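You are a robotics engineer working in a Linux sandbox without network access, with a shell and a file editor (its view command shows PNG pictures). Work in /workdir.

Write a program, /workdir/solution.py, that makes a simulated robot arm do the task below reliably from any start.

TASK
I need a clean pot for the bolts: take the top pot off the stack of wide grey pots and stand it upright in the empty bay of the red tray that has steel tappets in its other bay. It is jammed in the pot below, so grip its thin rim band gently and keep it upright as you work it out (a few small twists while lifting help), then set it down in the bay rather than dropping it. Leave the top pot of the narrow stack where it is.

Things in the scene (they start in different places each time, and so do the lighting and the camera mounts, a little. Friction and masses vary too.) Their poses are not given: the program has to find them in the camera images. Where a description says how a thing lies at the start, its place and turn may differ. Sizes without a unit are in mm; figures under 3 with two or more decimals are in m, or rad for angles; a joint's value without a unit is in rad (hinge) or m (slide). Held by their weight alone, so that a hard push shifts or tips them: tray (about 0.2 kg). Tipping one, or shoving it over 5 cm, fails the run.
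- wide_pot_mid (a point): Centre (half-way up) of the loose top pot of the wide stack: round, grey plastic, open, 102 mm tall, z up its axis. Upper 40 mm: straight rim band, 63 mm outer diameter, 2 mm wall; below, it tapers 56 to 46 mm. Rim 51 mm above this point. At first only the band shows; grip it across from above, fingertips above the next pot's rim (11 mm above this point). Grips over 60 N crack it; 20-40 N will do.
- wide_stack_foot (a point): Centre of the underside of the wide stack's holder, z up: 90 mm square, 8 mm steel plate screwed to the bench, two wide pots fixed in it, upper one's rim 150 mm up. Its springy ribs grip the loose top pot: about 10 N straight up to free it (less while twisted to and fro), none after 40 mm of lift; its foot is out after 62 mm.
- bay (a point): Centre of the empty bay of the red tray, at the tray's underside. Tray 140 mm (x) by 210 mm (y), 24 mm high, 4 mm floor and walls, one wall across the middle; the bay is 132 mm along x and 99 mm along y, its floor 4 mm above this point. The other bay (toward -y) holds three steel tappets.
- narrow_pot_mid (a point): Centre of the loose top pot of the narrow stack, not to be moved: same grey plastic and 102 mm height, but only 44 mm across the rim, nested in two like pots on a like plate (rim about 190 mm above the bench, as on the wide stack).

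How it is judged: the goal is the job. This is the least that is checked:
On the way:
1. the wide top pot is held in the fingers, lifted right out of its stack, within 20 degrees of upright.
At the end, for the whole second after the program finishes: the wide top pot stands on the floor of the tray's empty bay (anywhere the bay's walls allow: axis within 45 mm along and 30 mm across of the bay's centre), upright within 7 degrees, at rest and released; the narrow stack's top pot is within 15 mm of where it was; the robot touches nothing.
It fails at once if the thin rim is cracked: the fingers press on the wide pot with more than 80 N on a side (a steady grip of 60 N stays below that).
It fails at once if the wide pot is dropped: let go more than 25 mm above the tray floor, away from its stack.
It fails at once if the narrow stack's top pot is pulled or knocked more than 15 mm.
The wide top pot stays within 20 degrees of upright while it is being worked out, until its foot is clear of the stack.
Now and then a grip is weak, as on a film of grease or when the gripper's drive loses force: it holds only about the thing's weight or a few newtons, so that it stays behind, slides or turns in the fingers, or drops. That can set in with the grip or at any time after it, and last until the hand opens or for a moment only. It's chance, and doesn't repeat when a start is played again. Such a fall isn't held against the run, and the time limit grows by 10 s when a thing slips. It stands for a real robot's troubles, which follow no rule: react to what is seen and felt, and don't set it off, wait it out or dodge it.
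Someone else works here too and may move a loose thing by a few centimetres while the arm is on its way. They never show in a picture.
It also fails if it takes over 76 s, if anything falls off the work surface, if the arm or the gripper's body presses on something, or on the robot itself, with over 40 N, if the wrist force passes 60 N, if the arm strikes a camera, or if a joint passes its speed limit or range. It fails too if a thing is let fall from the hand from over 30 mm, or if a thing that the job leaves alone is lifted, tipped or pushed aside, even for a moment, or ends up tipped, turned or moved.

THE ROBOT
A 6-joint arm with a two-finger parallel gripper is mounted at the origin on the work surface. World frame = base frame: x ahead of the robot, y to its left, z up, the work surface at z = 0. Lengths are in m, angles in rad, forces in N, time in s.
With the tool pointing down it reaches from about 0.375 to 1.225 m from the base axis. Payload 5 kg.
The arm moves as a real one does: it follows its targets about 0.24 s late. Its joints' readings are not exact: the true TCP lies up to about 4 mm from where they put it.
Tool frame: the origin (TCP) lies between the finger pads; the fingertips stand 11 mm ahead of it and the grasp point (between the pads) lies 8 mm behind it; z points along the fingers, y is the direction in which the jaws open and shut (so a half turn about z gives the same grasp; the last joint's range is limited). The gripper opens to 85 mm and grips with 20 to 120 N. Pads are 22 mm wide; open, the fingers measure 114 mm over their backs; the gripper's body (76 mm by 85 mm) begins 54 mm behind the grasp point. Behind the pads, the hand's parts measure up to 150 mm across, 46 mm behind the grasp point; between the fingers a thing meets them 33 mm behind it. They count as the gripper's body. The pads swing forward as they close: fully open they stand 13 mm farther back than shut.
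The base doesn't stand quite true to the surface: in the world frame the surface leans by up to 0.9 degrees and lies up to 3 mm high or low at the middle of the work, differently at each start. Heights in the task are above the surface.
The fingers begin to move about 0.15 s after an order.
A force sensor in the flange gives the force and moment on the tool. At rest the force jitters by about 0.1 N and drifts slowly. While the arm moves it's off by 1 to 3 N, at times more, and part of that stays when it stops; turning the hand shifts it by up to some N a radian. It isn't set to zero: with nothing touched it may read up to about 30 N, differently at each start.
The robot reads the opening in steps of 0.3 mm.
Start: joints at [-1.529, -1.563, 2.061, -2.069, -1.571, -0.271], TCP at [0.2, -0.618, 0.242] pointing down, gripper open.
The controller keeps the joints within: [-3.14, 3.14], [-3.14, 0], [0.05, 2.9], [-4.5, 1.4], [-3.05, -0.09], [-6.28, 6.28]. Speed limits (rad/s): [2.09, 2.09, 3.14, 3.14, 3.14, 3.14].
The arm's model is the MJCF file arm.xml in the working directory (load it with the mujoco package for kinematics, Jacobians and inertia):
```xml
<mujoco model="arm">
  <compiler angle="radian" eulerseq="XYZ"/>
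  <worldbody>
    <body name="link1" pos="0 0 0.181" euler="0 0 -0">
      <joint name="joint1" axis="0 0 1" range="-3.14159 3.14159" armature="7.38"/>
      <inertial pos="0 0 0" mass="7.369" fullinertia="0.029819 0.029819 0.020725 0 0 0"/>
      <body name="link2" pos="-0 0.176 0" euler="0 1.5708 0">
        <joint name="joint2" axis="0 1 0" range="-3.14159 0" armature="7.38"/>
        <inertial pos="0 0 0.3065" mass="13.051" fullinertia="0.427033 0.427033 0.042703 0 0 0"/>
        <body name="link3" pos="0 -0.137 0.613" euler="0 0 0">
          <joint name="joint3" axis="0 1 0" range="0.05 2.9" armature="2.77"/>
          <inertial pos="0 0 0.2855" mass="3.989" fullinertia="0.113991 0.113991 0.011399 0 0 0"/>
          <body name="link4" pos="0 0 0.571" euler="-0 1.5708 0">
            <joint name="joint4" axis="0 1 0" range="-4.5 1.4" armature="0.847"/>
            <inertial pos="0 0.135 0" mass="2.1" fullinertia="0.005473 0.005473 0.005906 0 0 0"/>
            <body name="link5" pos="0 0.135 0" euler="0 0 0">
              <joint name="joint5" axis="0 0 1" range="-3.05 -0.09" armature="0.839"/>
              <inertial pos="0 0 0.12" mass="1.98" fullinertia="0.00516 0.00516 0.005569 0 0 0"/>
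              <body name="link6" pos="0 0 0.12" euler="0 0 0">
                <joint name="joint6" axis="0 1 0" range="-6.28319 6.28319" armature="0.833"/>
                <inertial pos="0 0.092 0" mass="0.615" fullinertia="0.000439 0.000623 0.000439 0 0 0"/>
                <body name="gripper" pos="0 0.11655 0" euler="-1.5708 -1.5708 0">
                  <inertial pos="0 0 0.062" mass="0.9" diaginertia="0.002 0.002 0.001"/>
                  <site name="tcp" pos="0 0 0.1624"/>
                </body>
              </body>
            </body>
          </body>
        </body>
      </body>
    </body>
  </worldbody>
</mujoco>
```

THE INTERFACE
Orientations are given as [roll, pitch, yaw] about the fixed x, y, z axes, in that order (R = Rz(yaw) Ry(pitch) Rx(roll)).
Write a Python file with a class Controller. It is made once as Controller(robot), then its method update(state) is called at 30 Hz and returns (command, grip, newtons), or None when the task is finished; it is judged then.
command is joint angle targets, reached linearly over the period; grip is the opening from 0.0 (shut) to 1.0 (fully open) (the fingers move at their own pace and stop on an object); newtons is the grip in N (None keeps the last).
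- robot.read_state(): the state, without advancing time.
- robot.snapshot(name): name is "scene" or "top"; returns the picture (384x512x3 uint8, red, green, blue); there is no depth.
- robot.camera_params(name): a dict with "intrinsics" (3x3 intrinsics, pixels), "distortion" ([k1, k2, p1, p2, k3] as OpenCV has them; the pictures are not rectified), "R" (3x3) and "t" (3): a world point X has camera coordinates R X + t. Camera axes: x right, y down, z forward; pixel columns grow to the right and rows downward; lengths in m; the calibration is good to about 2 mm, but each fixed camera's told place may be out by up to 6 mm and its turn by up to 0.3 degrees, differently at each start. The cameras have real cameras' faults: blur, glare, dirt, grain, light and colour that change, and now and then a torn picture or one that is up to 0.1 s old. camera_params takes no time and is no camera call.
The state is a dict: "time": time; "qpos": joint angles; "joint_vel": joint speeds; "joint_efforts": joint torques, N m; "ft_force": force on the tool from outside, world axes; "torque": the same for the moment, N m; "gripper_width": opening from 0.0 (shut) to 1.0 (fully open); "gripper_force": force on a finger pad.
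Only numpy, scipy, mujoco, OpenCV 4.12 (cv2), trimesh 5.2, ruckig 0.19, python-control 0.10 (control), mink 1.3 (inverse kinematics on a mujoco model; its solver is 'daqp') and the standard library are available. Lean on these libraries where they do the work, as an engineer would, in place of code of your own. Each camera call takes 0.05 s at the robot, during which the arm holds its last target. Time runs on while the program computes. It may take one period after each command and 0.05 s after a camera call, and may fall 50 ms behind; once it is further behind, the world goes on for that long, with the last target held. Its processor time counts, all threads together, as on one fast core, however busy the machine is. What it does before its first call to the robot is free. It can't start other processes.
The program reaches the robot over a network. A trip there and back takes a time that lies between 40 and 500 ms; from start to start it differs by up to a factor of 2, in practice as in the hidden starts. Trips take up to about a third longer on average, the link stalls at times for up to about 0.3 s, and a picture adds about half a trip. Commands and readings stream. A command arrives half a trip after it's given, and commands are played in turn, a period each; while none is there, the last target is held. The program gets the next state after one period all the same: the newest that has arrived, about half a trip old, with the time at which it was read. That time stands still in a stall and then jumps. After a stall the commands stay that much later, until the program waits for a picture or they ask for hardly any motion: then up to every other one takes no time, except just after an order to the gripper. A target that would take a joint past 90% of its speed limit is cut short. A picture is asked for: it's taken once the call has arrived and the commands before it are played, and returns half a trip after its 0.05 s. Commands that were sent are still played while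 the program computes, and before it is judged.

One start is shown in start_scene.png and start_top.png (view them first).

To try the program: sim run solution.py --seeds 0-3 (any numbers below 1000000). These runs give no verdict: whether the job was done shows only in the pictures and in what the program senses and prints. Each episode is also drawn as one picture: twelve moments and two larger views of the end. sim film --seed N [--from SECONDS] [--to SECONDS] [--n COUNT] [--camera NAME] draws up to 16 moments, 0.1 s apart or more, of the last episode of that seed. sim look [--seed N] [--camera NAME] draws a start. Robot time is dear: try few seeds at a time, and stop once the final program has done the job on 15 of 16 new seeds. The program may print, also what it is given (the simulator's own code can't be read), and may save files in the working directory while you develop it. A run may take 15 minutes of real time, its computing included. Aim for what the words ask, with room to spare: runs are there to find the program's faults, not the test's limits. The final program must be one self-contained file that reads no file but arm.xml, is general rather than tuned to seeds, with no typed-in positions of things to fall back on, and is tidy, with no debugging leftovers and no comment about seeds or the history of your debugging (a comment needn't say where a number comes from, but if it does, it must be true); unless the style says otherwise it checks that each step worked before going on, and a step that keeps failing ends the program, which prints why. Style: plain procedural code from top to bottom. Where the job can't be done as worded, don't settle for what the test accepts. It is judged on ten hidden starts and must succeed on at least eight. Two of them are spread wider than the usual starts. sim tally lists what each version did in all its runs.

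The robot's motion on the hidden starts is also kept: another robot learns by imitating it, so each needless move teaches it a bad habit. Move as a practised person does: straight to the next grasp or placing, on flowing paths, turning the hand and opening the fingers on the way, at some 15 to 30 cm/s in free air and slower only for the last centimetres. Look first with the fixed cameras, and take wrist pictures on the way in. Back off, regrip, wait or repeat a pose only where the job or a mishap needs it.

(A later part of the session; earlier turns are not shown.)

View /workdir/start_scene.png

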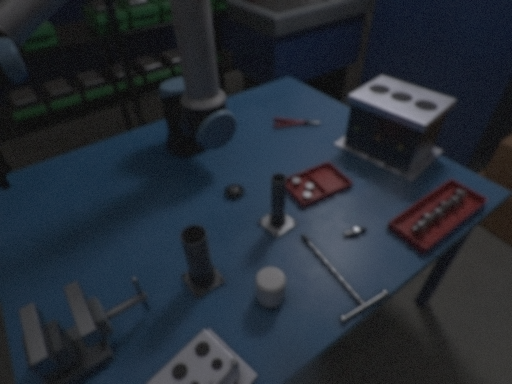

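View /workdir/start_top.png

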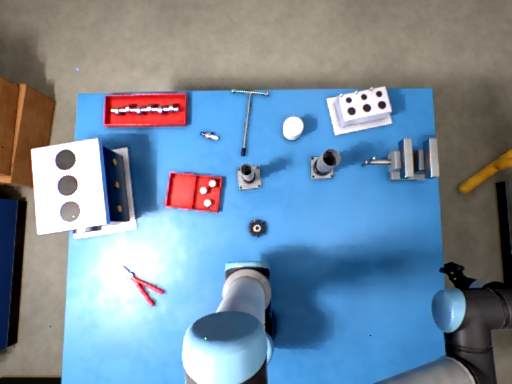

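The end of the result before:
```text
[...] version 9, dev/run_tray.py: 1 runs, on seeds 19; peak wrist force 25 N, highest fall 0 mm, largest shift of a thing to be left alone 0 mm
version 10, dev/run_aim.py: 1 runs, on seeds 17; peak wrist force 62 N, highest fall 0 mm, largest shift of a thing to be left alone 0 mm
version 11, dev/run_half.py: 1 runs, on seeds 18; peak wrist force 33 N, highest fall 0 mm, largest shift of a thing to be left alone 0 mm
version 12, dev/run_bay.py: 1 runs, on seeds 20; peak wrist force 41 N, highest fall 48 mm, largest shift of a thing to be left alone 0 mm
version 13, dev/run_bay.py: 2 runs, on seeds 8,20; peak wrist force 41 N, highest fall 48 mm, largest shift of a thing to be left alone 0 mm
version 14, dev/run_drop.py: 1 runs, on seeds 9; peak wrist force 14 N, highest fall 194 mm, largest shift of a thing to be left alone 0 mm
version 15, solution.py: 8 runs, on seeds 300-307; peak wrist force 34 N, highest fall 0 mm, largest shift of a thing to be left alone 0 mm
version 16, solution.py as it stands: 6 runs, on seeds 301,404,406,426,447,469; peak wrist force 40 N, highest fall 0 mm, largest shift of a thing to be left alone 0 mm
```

```bash
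cd /workdir; md5sum solution.py; sim run solution.py --seeds 500-507 2>&1 | tail -60
```

```text
2f317bf4ce8ad8d6f056fd3ebff52bc7  solution.py
seed 500: ran (16.62 s, 0.43 s of it while the program computed)
  peaks (forces smoothed over 0.04 s; joint_speed as a share of its limit): {'wrist_N': 29.18, 'joint_speed': 0.3}
  printed:
    Done: the pot stands in the bay.
seed 501: ran (18.02 s, 0.41 s of it while the program computed)
  peaks (forces smoothed over 0.04 s; joint_speed as a share of its limit): {'wrist_N': 18.53, 'joint_speed': 0.33}
  printed:
    Done: the pot stands in the bay.
seed 502: ran (16.31 s, 0.44 s of it while the program computed)
  peaks (forces smoothed over 0.04 s; joint_speed as a share of its limit): {'wrist_N': 16.74, 'joint_speed': 0.34}
  printed:
    Done: the pot stands in the bay.
seed 503: ran (18.95 s, 0.43 s of it while the program computed)
  peaks (forces smoothed over 0.04 s; joint_speed as a share of its limit): {'wrist_N': 19.47, 'joint_speed': 0.42}
  printed:
    At 6.0 s: the grip is too weak to pull the pot out.
    Done: the pot stands in the bay.
seed 504: ran (17.64 s, 0.46 s of it while the program computed)
  peaks (forces smoothed over 0.04 s; joint_speed as a share of its limit): {'wrist_N': 15.3, 'joint_speed': 0.27}
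  printed:
    Done: the pot stands in the bay.
seed 505: ran (17.32 s, 0.45 s of it while the program computed)
  peaks (forces smoothed over 0.04 s; joint_speed as a share of its limit): {'wrist_N': 15.31, 'joint_speed': 0.28}
  printed:
    Done: the pot stands in the bay.
seed 506: ran (17.85 s, 0.43 s of it while the program computed)
  peaks (forces smoothed over 0.04 s; joint_speed as a share of its limit): {'wrist_N': 20.91, 'joint_speed': 0.33}
  printed:
    Done: the pot stands in the bay.
seed 507: ran (16.46 s, 0.42 s of it while the program computed)
  peaks (forces smoothed over 0.04 s; joint_speed as a share of its limit): {'wrist_N': 30.32, 'joint_speed': 0.24}
  printed:
    Done: the pot stands in the bay.
seed 500 drawn, picture: /workdir/pics/film_104_500.png
seed 501 drawn, picture: /workdir/pics/film_104_501.png
seed 502 drawn, picture: /workdir/pics/film_104_502.png
seed 503 drawn, picture: /workdir/pics/film_104_503.png
seed 504 drawn, picture: /workdir/pics/film_104_504.png
seed 505 drawn, picture: /workdir/pics/film_104_505.png
seed 506 drawn, picture: /workdir/pics/film_104_506.png
seed 507 drawn, picture: /workdir/pics/film_104_507.png
8 run
```

```bash
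cd /workdir; sim run solution.py --seeds 508-515 2>&1 | tail -60
cat > dev/mosaic.py <<'E'
import sys,glob,cv2,numpy as np
def mos(seeds,out):
    t=[]
    for s in seeds:
        f=sorted(glob.glob(f'pics/film_*_{s}.png'))[-1]
        im=cv2.imread(f)[675:,600:].copy()
        cv2.putText(im,str(s),(500,30),0,1,(0,255,255),2)
        t.append(im)
    cv2.imwrite(out,np.vstack([np.hstack(t[i:i+2]) for i in range(0,len(t),2)]))
for k in range(4): mos(range(500+4*k,504+4*k),f'pics/end_{k}.png')
E
python dev/mosaic.py
```

```text
seed 508: ran (18.87 s, 0.45 s of it while the program computed)
  peaks (forces smoothed over 0.04 s; joint_speed as a share of its limit): {'wrist_N': 23.79, 'joint_speed': 0.33}
  printed:
    Done: the pot stands in the bay.
seed 509: ran (16.05 s, 0.44 s of it while the program computed)
  peaks (forces smoothed over 0.04 s; joint_speed as a share of its limit): {'wrist_N': 21.88, 'joint_speed': 0.31}
  printed:
    Done: the pot stands in the bay.
seed 510: ran (20.58 s, 0.43 s of it while the program computed)
  peaks (forces smoothed over 0.04 s; joint_speed as a share of its limit): {'wrist_N': 35.1, 'joint_speed': 0.39}
  printed:
    At 7.5 s: the grip is too weak to pull the pot out.
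    Done: the pot stands in the bay.
seed 511: ran (17.08 s, 0.47 s of it while the program computed)
  peaks (forces smoothed over 0.04 s; joint_speed as a share of its limit): {'wrist_N': 40.37, 'joint_speed': 0.3}
  printed:
    Done: the pot stands in the bay.
seed 512: ran (16.24 s, 0.42 s of it while the program computed)
  peaks (forces smoothed over 0.04 s; joint_speed as a share of its limit): {'wrist_N': 20.58, 'joint_speed': 0.25}
  printed:
    Done: the pot stands in the bay.
seed 513: ran (17.42 s, 0.42 s of it while the program computed)
  peaks (forces smoothed over 0.04 s; joint_speed as a share of its limit): {'wrist_N': 18.98, 'joint_speed': 0.32}
  printed:
    Done: the pot stands in the bay.
seed 514: ran (17.45 s, 0.41 s of it while the program computed)
  peaks (forces smoothed over 0.04 s; joint_speed as a share of its limit): {'wrist_N': 17.82, 'joint_speed': 0.35}
  printed:
    Done: the pot stands in the bay.
seed 515: ran (16.82 s, 0.42 s of it while the program computed)
  peaks (forces smoothed over 0.04 s; joint_speed as a share of its limit): {'wrist_N': 32.97, 'joint_speed': 0.27}
  printed:
    Done: the pot stands in the bay.
seed 508 drawn, picture: /workdir/pics/film_112_508.png
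seed 509 drawn, picture: /workdir/pics/film_112_509.png
seed 510 drawn, picture: /workdir/pics/film_112_510.png
seed 511 drawn, picture: /workdir/pics/film_112_511.png
seed 512 drawn, picture: /workdir/pics/film_112_512.png
seed 513 drawn, picture: /workdir/pics/film_112_513.png
seed 514 drawn, picture: /workdir/pics/film_112_514.png
seed 515 drawn, picture: /workdir/pics/film_112_515.png
8 run
```

View /workdir/pics/end_0.png

View /workdir/pics/end_1.png

View /workdir/pics/end_2.png

View /workdir/pics/end_3.png

```bash
cd /workdir; md5sum solution.py; sim tally | tail -3; sed -n 315,515p solution.py
```

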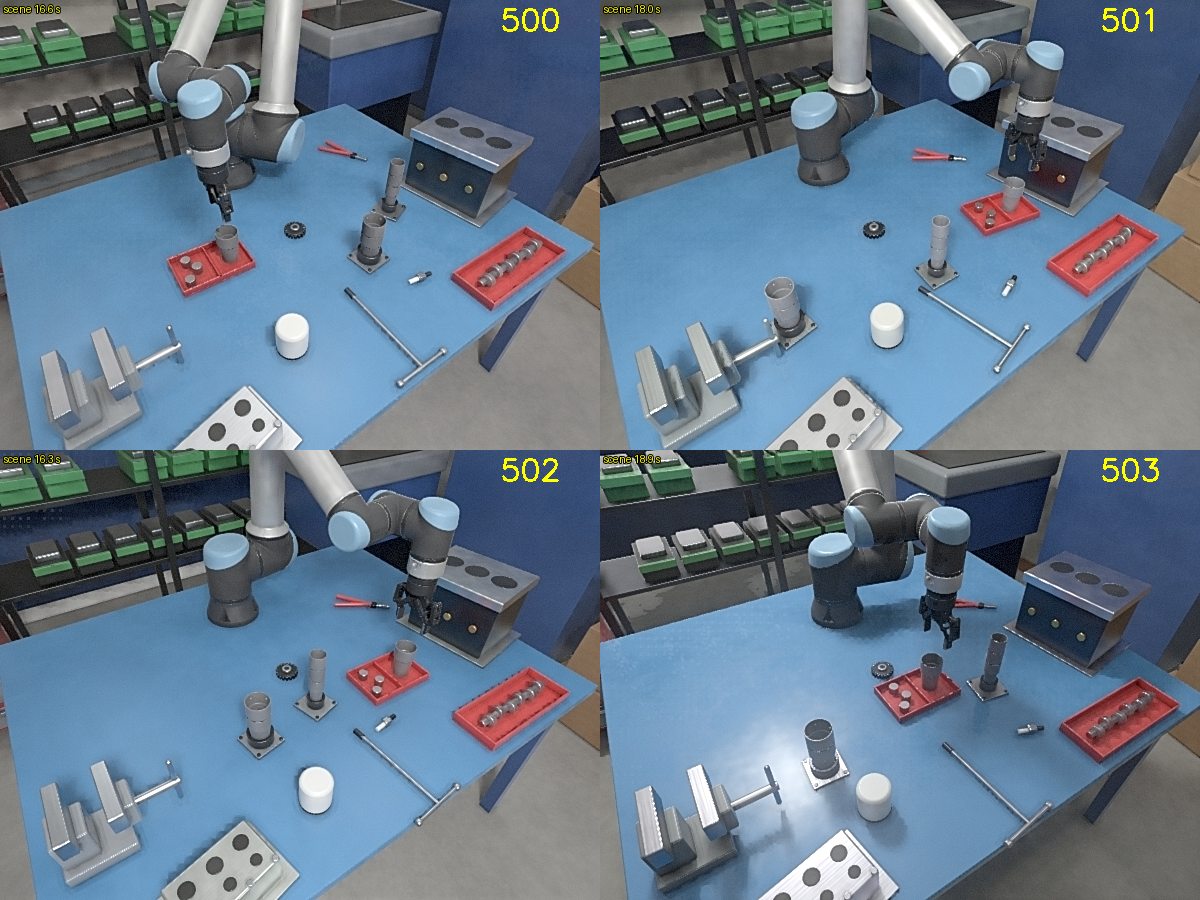

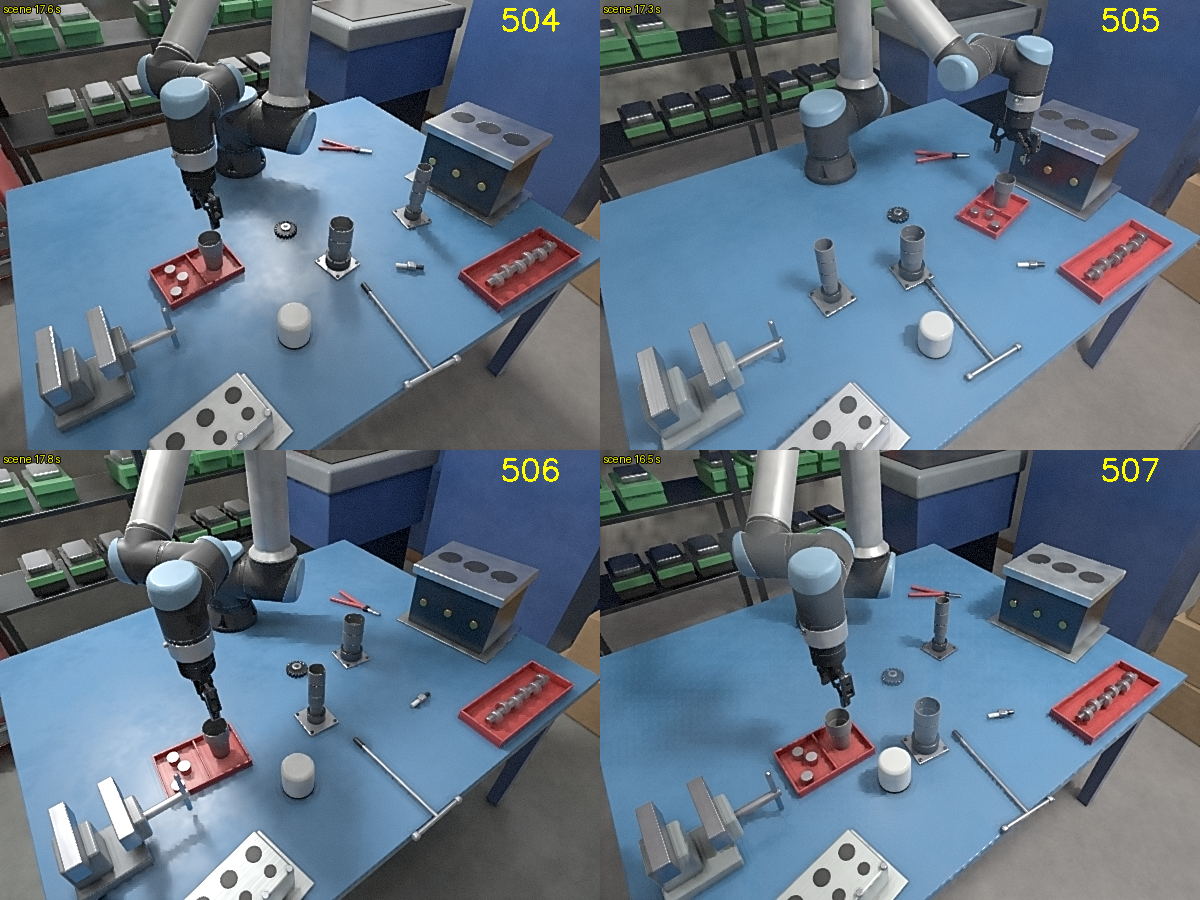

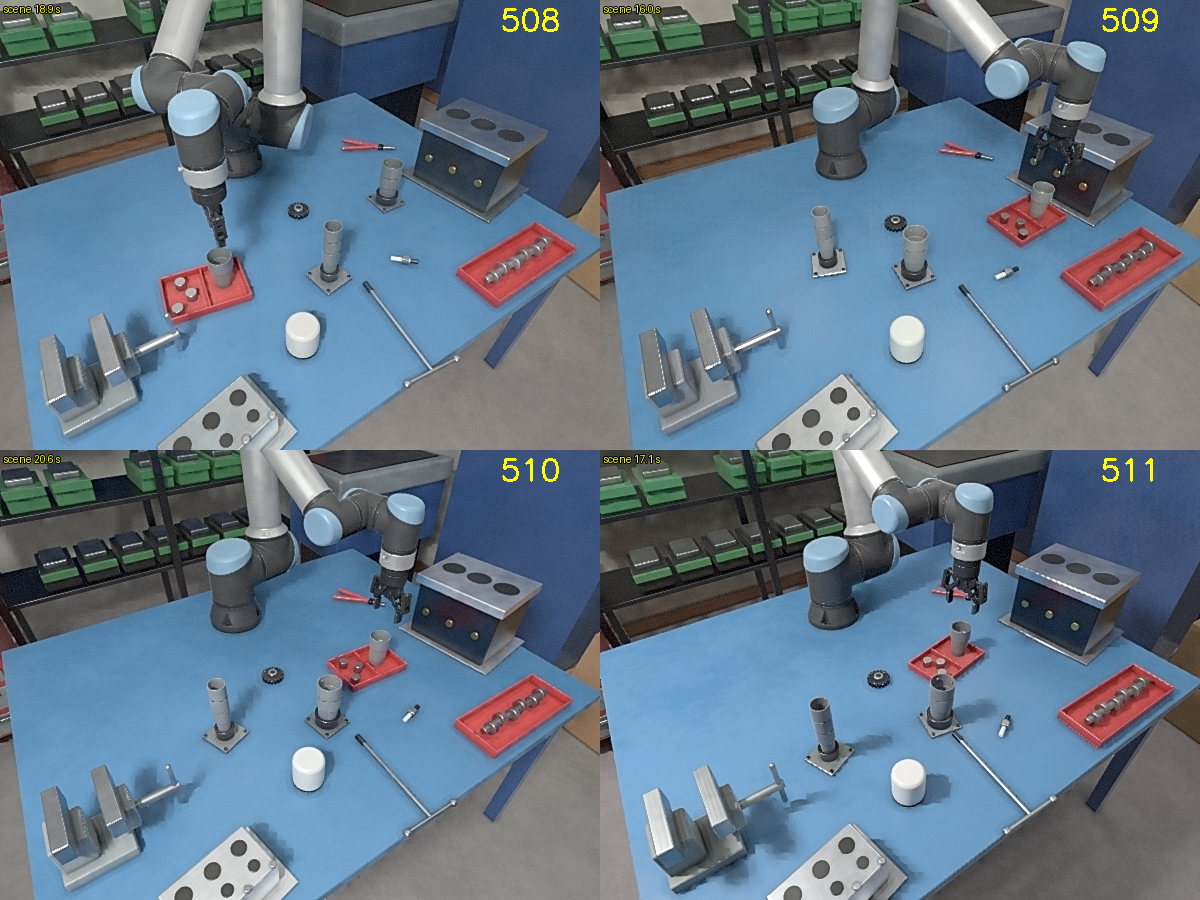

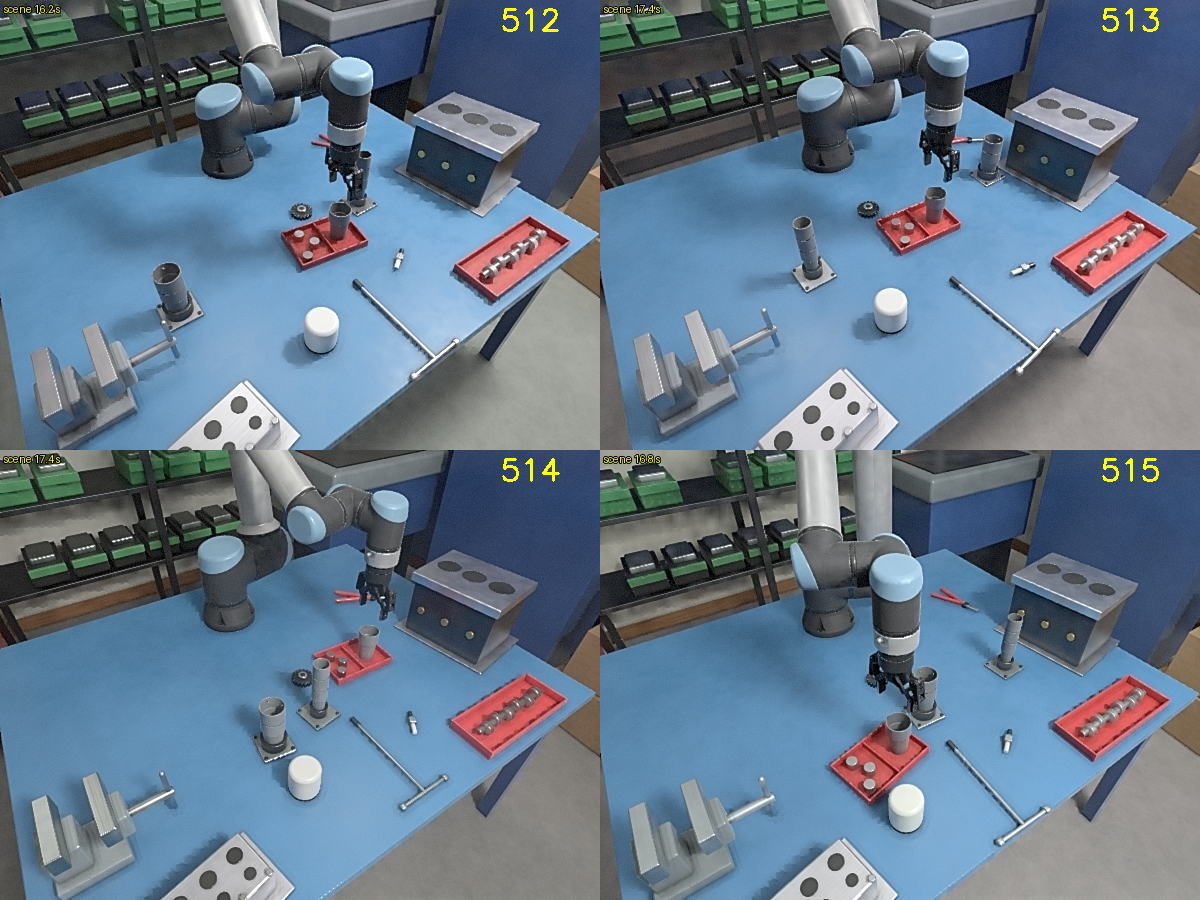

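```text
2f317bf4ce8ad8d6f056fd3ebff52bc7  solution.py
version 14, dev/run_drop.py: 1 runs, on seeds 9; peak wrist force 14 N, highest fall 194 mm, largest shift of a thing to be left alone 0 mm
version 15, solution.py: 8 runs, on seeds 300-307; peak wrist force 34 N, highest fall 0 mm, largest shift of a thing to be left alone 0 mm
version 16, solution.py as it stands: 22 runs, on seeds 301,404,406,426,447,469,500-515; peak wrist force 40 N, highest fall 0 mm, largest shift of a thing to be left alone 0 mm


def fit_silhouette(view, middle, axis, slack):
    """Slide the pot's silhouette by up to slack pixels over the new things: best score, and its middle."""
    u = unit(np.cross(axis, [0.1, 0.2, 1.0]))
    circle = np.array([np.cos(a) * u + np.sin(a) * np.cross(axis, u) for a in np.arange(16) * np.pi / 8])
    surface = np.vstack([middle + (POT_HEIGHT / 2 - depth) * axis + radius * circle for depth, radius in POT_PROFILE])
    centre = pixels(view, middle)
    mask = np.zeros((101, 101), np.float32)
    cv2.fillConvexPoly(mask, cv2.convexHull(np.round(8 * (pixels(view, surface) - centre + 50)).astype(np.int32)),
                       1.0, shift=3)
    window = cv2.getRectSubPix(view["new"], (101 + 2 * slack,) * 2, centre.tolist())
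    _, score, _, corner = cv2.minMaxLoc(cv2.matchTemplate(window - 0.5, mask, cv2.TM_CCORR))
    ray = np.linalg.solve(view["P"][:, :3], np.r_[centre + corner - slack, 1])
    pixels_per_m = np.linalg.norm(pixels(view, middle + 0.01 * sight_axes(view, middle)[0]) - centre) / 0.01
    side_area = 0.058 * POT_HEIGHT * pixels_per_m ** 2
    return 2 * score / side_area, view["eye"] + ray * (middle[2] - view["eye"][2]) / ray[2]


def find_loose_pot(views, site):
    """Find the pot, standing or lying on the bench, as the new thing in both views."""
    plane = grid(SEARCH_MIDDLE, SEARCH_HALF + np.array([0.05, 0.05]), 0.004, 0.04)
    seen = []
    for before, view in zip(site.views, views):
        mark_new_things(before, view)
        for z in np.linspace(0, NESTING, 3):
            rim = site.wide.rim - z * UP
            centre = pixels(view, rim)
            radius = np.linalg.norm(pixels(view, rim + 0.038 * sight_axes(view, rim)[0]) - centre)
            cv2.circle(view["new"], np.round(centre).astype(int).tolist(), round(float(radius)), 0.0, -1)
        seen.append(cv2.GaussianBlur(sample(view, "new", plane), (0, 0), 4))
    spot = plane.reshape(-1, 3)[np.argmax(seen[0] * (0.3 + seen[1]))]

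    attitudes = [(UP, POT_HEIGHT / 2)] + [(np.cos(LYING_SLOPE) * heading(yaw) + np.sin(LYING_SLOPE) * UP, 0.030)
                                          for yaw in np.radians(np.arange(0, 360, 7.5))]
    fits = []
    for axis, height in attitudes:
        scores, middles = zip(*(fit_silhouette(view, np.r_[spot[:2], height], axis, 14) for view in views))
        fits.append((np.mean(scores), triangulate(views, middles, height), axis))
    score, middle, axis = max(fits, key=lambda fit: fit[0])
    if score < 0.3:
        raise Failure("the pot is nowhere to be seen")
    return pot_at(middle + POT_HEIGHT / 2 * axis, axis)


# ---------------------------------------------------------------- motion
# A pose is [x, y, z, jaw, tilt]: the TCP, the heading of the line along which the jaws close,
# and the hand's turn about that line away from pointing straight down.

def pointing(pose):
    return np.sin(pose[4]) * np.cross(UP, heading(pose[3])) - np.cos(pose[4]) * UP


def wrist(pose):
    return pose[:3] - WRIST_BACK * pointing(pose)


def shifted(pose, offset):
    return np.r_[pose[:3] + offset, pose[3:]]


def at_height(pose, z):
    return np.r_[pose[:2], z, pose[3:]]


def nearest_jaw(angle, present, period=np.pi):
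    """Of the jaw headings that give the same grasp, the one nearest to the present one."""
    return present + (angle - present + period / 2) % period - period / 2


def forward(joints):
    DATA.qpos[:] = joints
    mujoco.mj_kinematics(MODEL, DATA)
    mujoco.mj_comPos(MODEL, DATA)
    outward = unit(DATA.site_xpos[0] * [1, 1, 0])
    position = DATA.site_xpos[0] + TCP_ERROR[0] * outward + TCP_ERROR[1] * np.cross(UP, outward)
    return position, DATA.site_xmat[0].reshape(3, 3).copy()


def inverse(pose, joints):
    across, along = heading(pose[3]), pointing(pose)
    goal = np.column_stack([np.cross(across, along), across, along])
    jacobian = np.zeros((6, 6))
    for _ in range(4):
        position, rotation = forward(joints)
        mujoco.mj_jacSite(MODEL, DATA, jacobian[:3], jacobian[3:], 0)
        error = np.r_[pose[:3] - position, Rotation.from_matrix(goal @ rotation.T).as_rotvec()]
        joints = joints + np.linalg.solve(jacobian.T @ jacobian + 1e-6 * np.eye(6), jacobian.T @ error)
    if (joints < MODEL.jnt_range[:, 0] + 0.02).any() or (joints > MODEL.jnt_range[:, 1] - 0.02).any():
        raise Failure("the next pose is out of the arm's range")
    return joints


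def route(start, end, obstacles=()):
    """Legs straight from start to end that stay within reach and arch over (centre, radius, TCP height)."""
    share = np.linspace(0, 1, 41)
    poses = start + share[:, None] * (end - start)
    wrists = np.array([wrist(pose)[:2] for pose in poses])
    reach = np.linalg.norm(wrists, axis=1)
    poses[:, :2] += unit(wrists) * np.maximum(0, min(PATH_REACH, reach[0], reach[-1]) - reach)[:, None]
    for centre, radius, height in obstacles:
        for s in share[np.linalg.norm(poses[:, :2] - centre[:2], axis=1) < radius]:
            arch = np.interp(share, [-1e-6, s, 1 + 1e-6], [start[2], height, end[2]])
            poses[:, 2] = np.maximum(poses[:, 2], arch)
    return [(pose, FREE_SPEED) for pose in poses] + [(end, FREE_SPEED)]


def plan(start, legs, blend=0.5):
    """Poses, one a period, along straight (pose, speed) legs whose corners and ends are rounded off."""
    times, poses = [0.0], [start]
    for pose, speed in legs:
        change = pose - poses[-1]
        times.append(times[-1] + max(np.linalg.norm(change[:3]) / speed, np.linalg.norm(change[3:]) / 1.3, 1e-6))
        poses.append(pose)
    n = round(blend / DT)
    clock = np.arange(-n * DT, times[-1] + (n + 1) * DT, DT)
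    window = np.hanning(n + 2)[1:-1]
    return np.column_stack([np.convolve(np.interp(clock, times, column), window / window.sum(), "valid")
                            for column in np.transpose(poses)])[2:]


def tcp(bot):
    return forward(bot.state["qpos"])[0]


def opening(bot):
    return bot.state["gripper_width"] * FULL_OPENING


def force(bot):
    return np.array(bot.state["ft_force"])


def arrived(bot, tolerance=0.0015):
    return np.linalg.norm(tcp(bot) - bot.pose[:3]) < tolerance


def send(bot, pose):
    """Command a pose for one period."""
    bot.pose = np.array(pose)
    bot.joints = inverse(bot.pose, bot.joints)
    yield bot.joints, bot.opening / FULL_OPENING, bot.newtons


def move(bot, legs):
    for pose in plan(bot.pose, legs):
        yield from send(bot, pose)


def wait_for(bot, condition, what):
    """Hold still until the condition is met."""
    for _ in range(round(4.0 / DT)):
        if condition():
            return
        yield from send(bot, bot.pose)
    raise Failure(f"waited in vain for {what}")


def open_hand(bot):
    bot.opening, bot.newtons = FULL_OPENING, GRIP_NEWTONS
    yield from wait_for(bot, lambda: opening(bot) > 0.072, "the fingers to open")


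# ---------------------------------------------------------------- the steps

def survey(bot):
    """Find both stacks and the tray, looking again if anything is unclear."""
    for count, slack in ((1, 0.0), (2, 0.1), (3, 0.2)):
        views = [look(bot, "top", count), look(bot, "scene", count)]
        (wide, narrow), tray = find_stacks(views), find_tray(views)
        seen = wide.score > 1.8 - slack and narrow.score > 1.6 - slack and tray.score > 0.6 - slack
        if seen and wide.mismatch < (0.016 if count == 1 else 0.025):
            return SimpleNamespace(views=views, viewing_pose=bot.pose, wide=wide, narrow=narrow,
                                   tray=tray, tray_in_scene=refit_tray(views[1:], tray))
    raise Failure("the cameras do not show both stacks and the tray")


def follow_tray(bot, site):
    """Look whether the tray has been moved; if a second look agrees, note where it is now."""
    old = site.tray_in_scene
    for count in (1, 2):
        new = refit_tray([look(bot, "scene", count)], old)
        if new.score > 0.5 * old.score and np.linalg.norm(new.centre - old.centre) < 0.008:
            return
    if new.score < 0.3 * old.score:
        raise Failure("the tray is no longer to be seen")
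    site.tray.centre = site.tray.centre + new.centre - old.centre
    site.tray.yaw += new.yaw - old.yaw
    site.tray_in_scene = new


def has_room(pose, site):
    """Whether the hand can come down to a pose without nearing the stacks or the robot's own base."""
    if min(np.linalg.norm(pose[:2]), np.linalg.norm((wrist(pose) - APPROACH * pointing(pose))[:2])) < MIN_REACH:
        return False
    across, back = heading(pose[3]), -pointing(pose)
    balls = [(0.01 * back + side * 0.042 * across, 0.016) for side in (-1, 1)]
    balls += [(0.055 * back + side * 0.05 * across, 0.026) for side in (-1, 1)]
    balls += [(0.1 * back, 0.045), (0.19 * back, 0.05), (WRIST_BACK * back, 0.07)]
    for top, width in ((site.narrow.rim, NARROW_RADIUS), (site.wide.rim - NESTING * UP, WIDE_RADIUS)):
        for offset, radius in balls:
```

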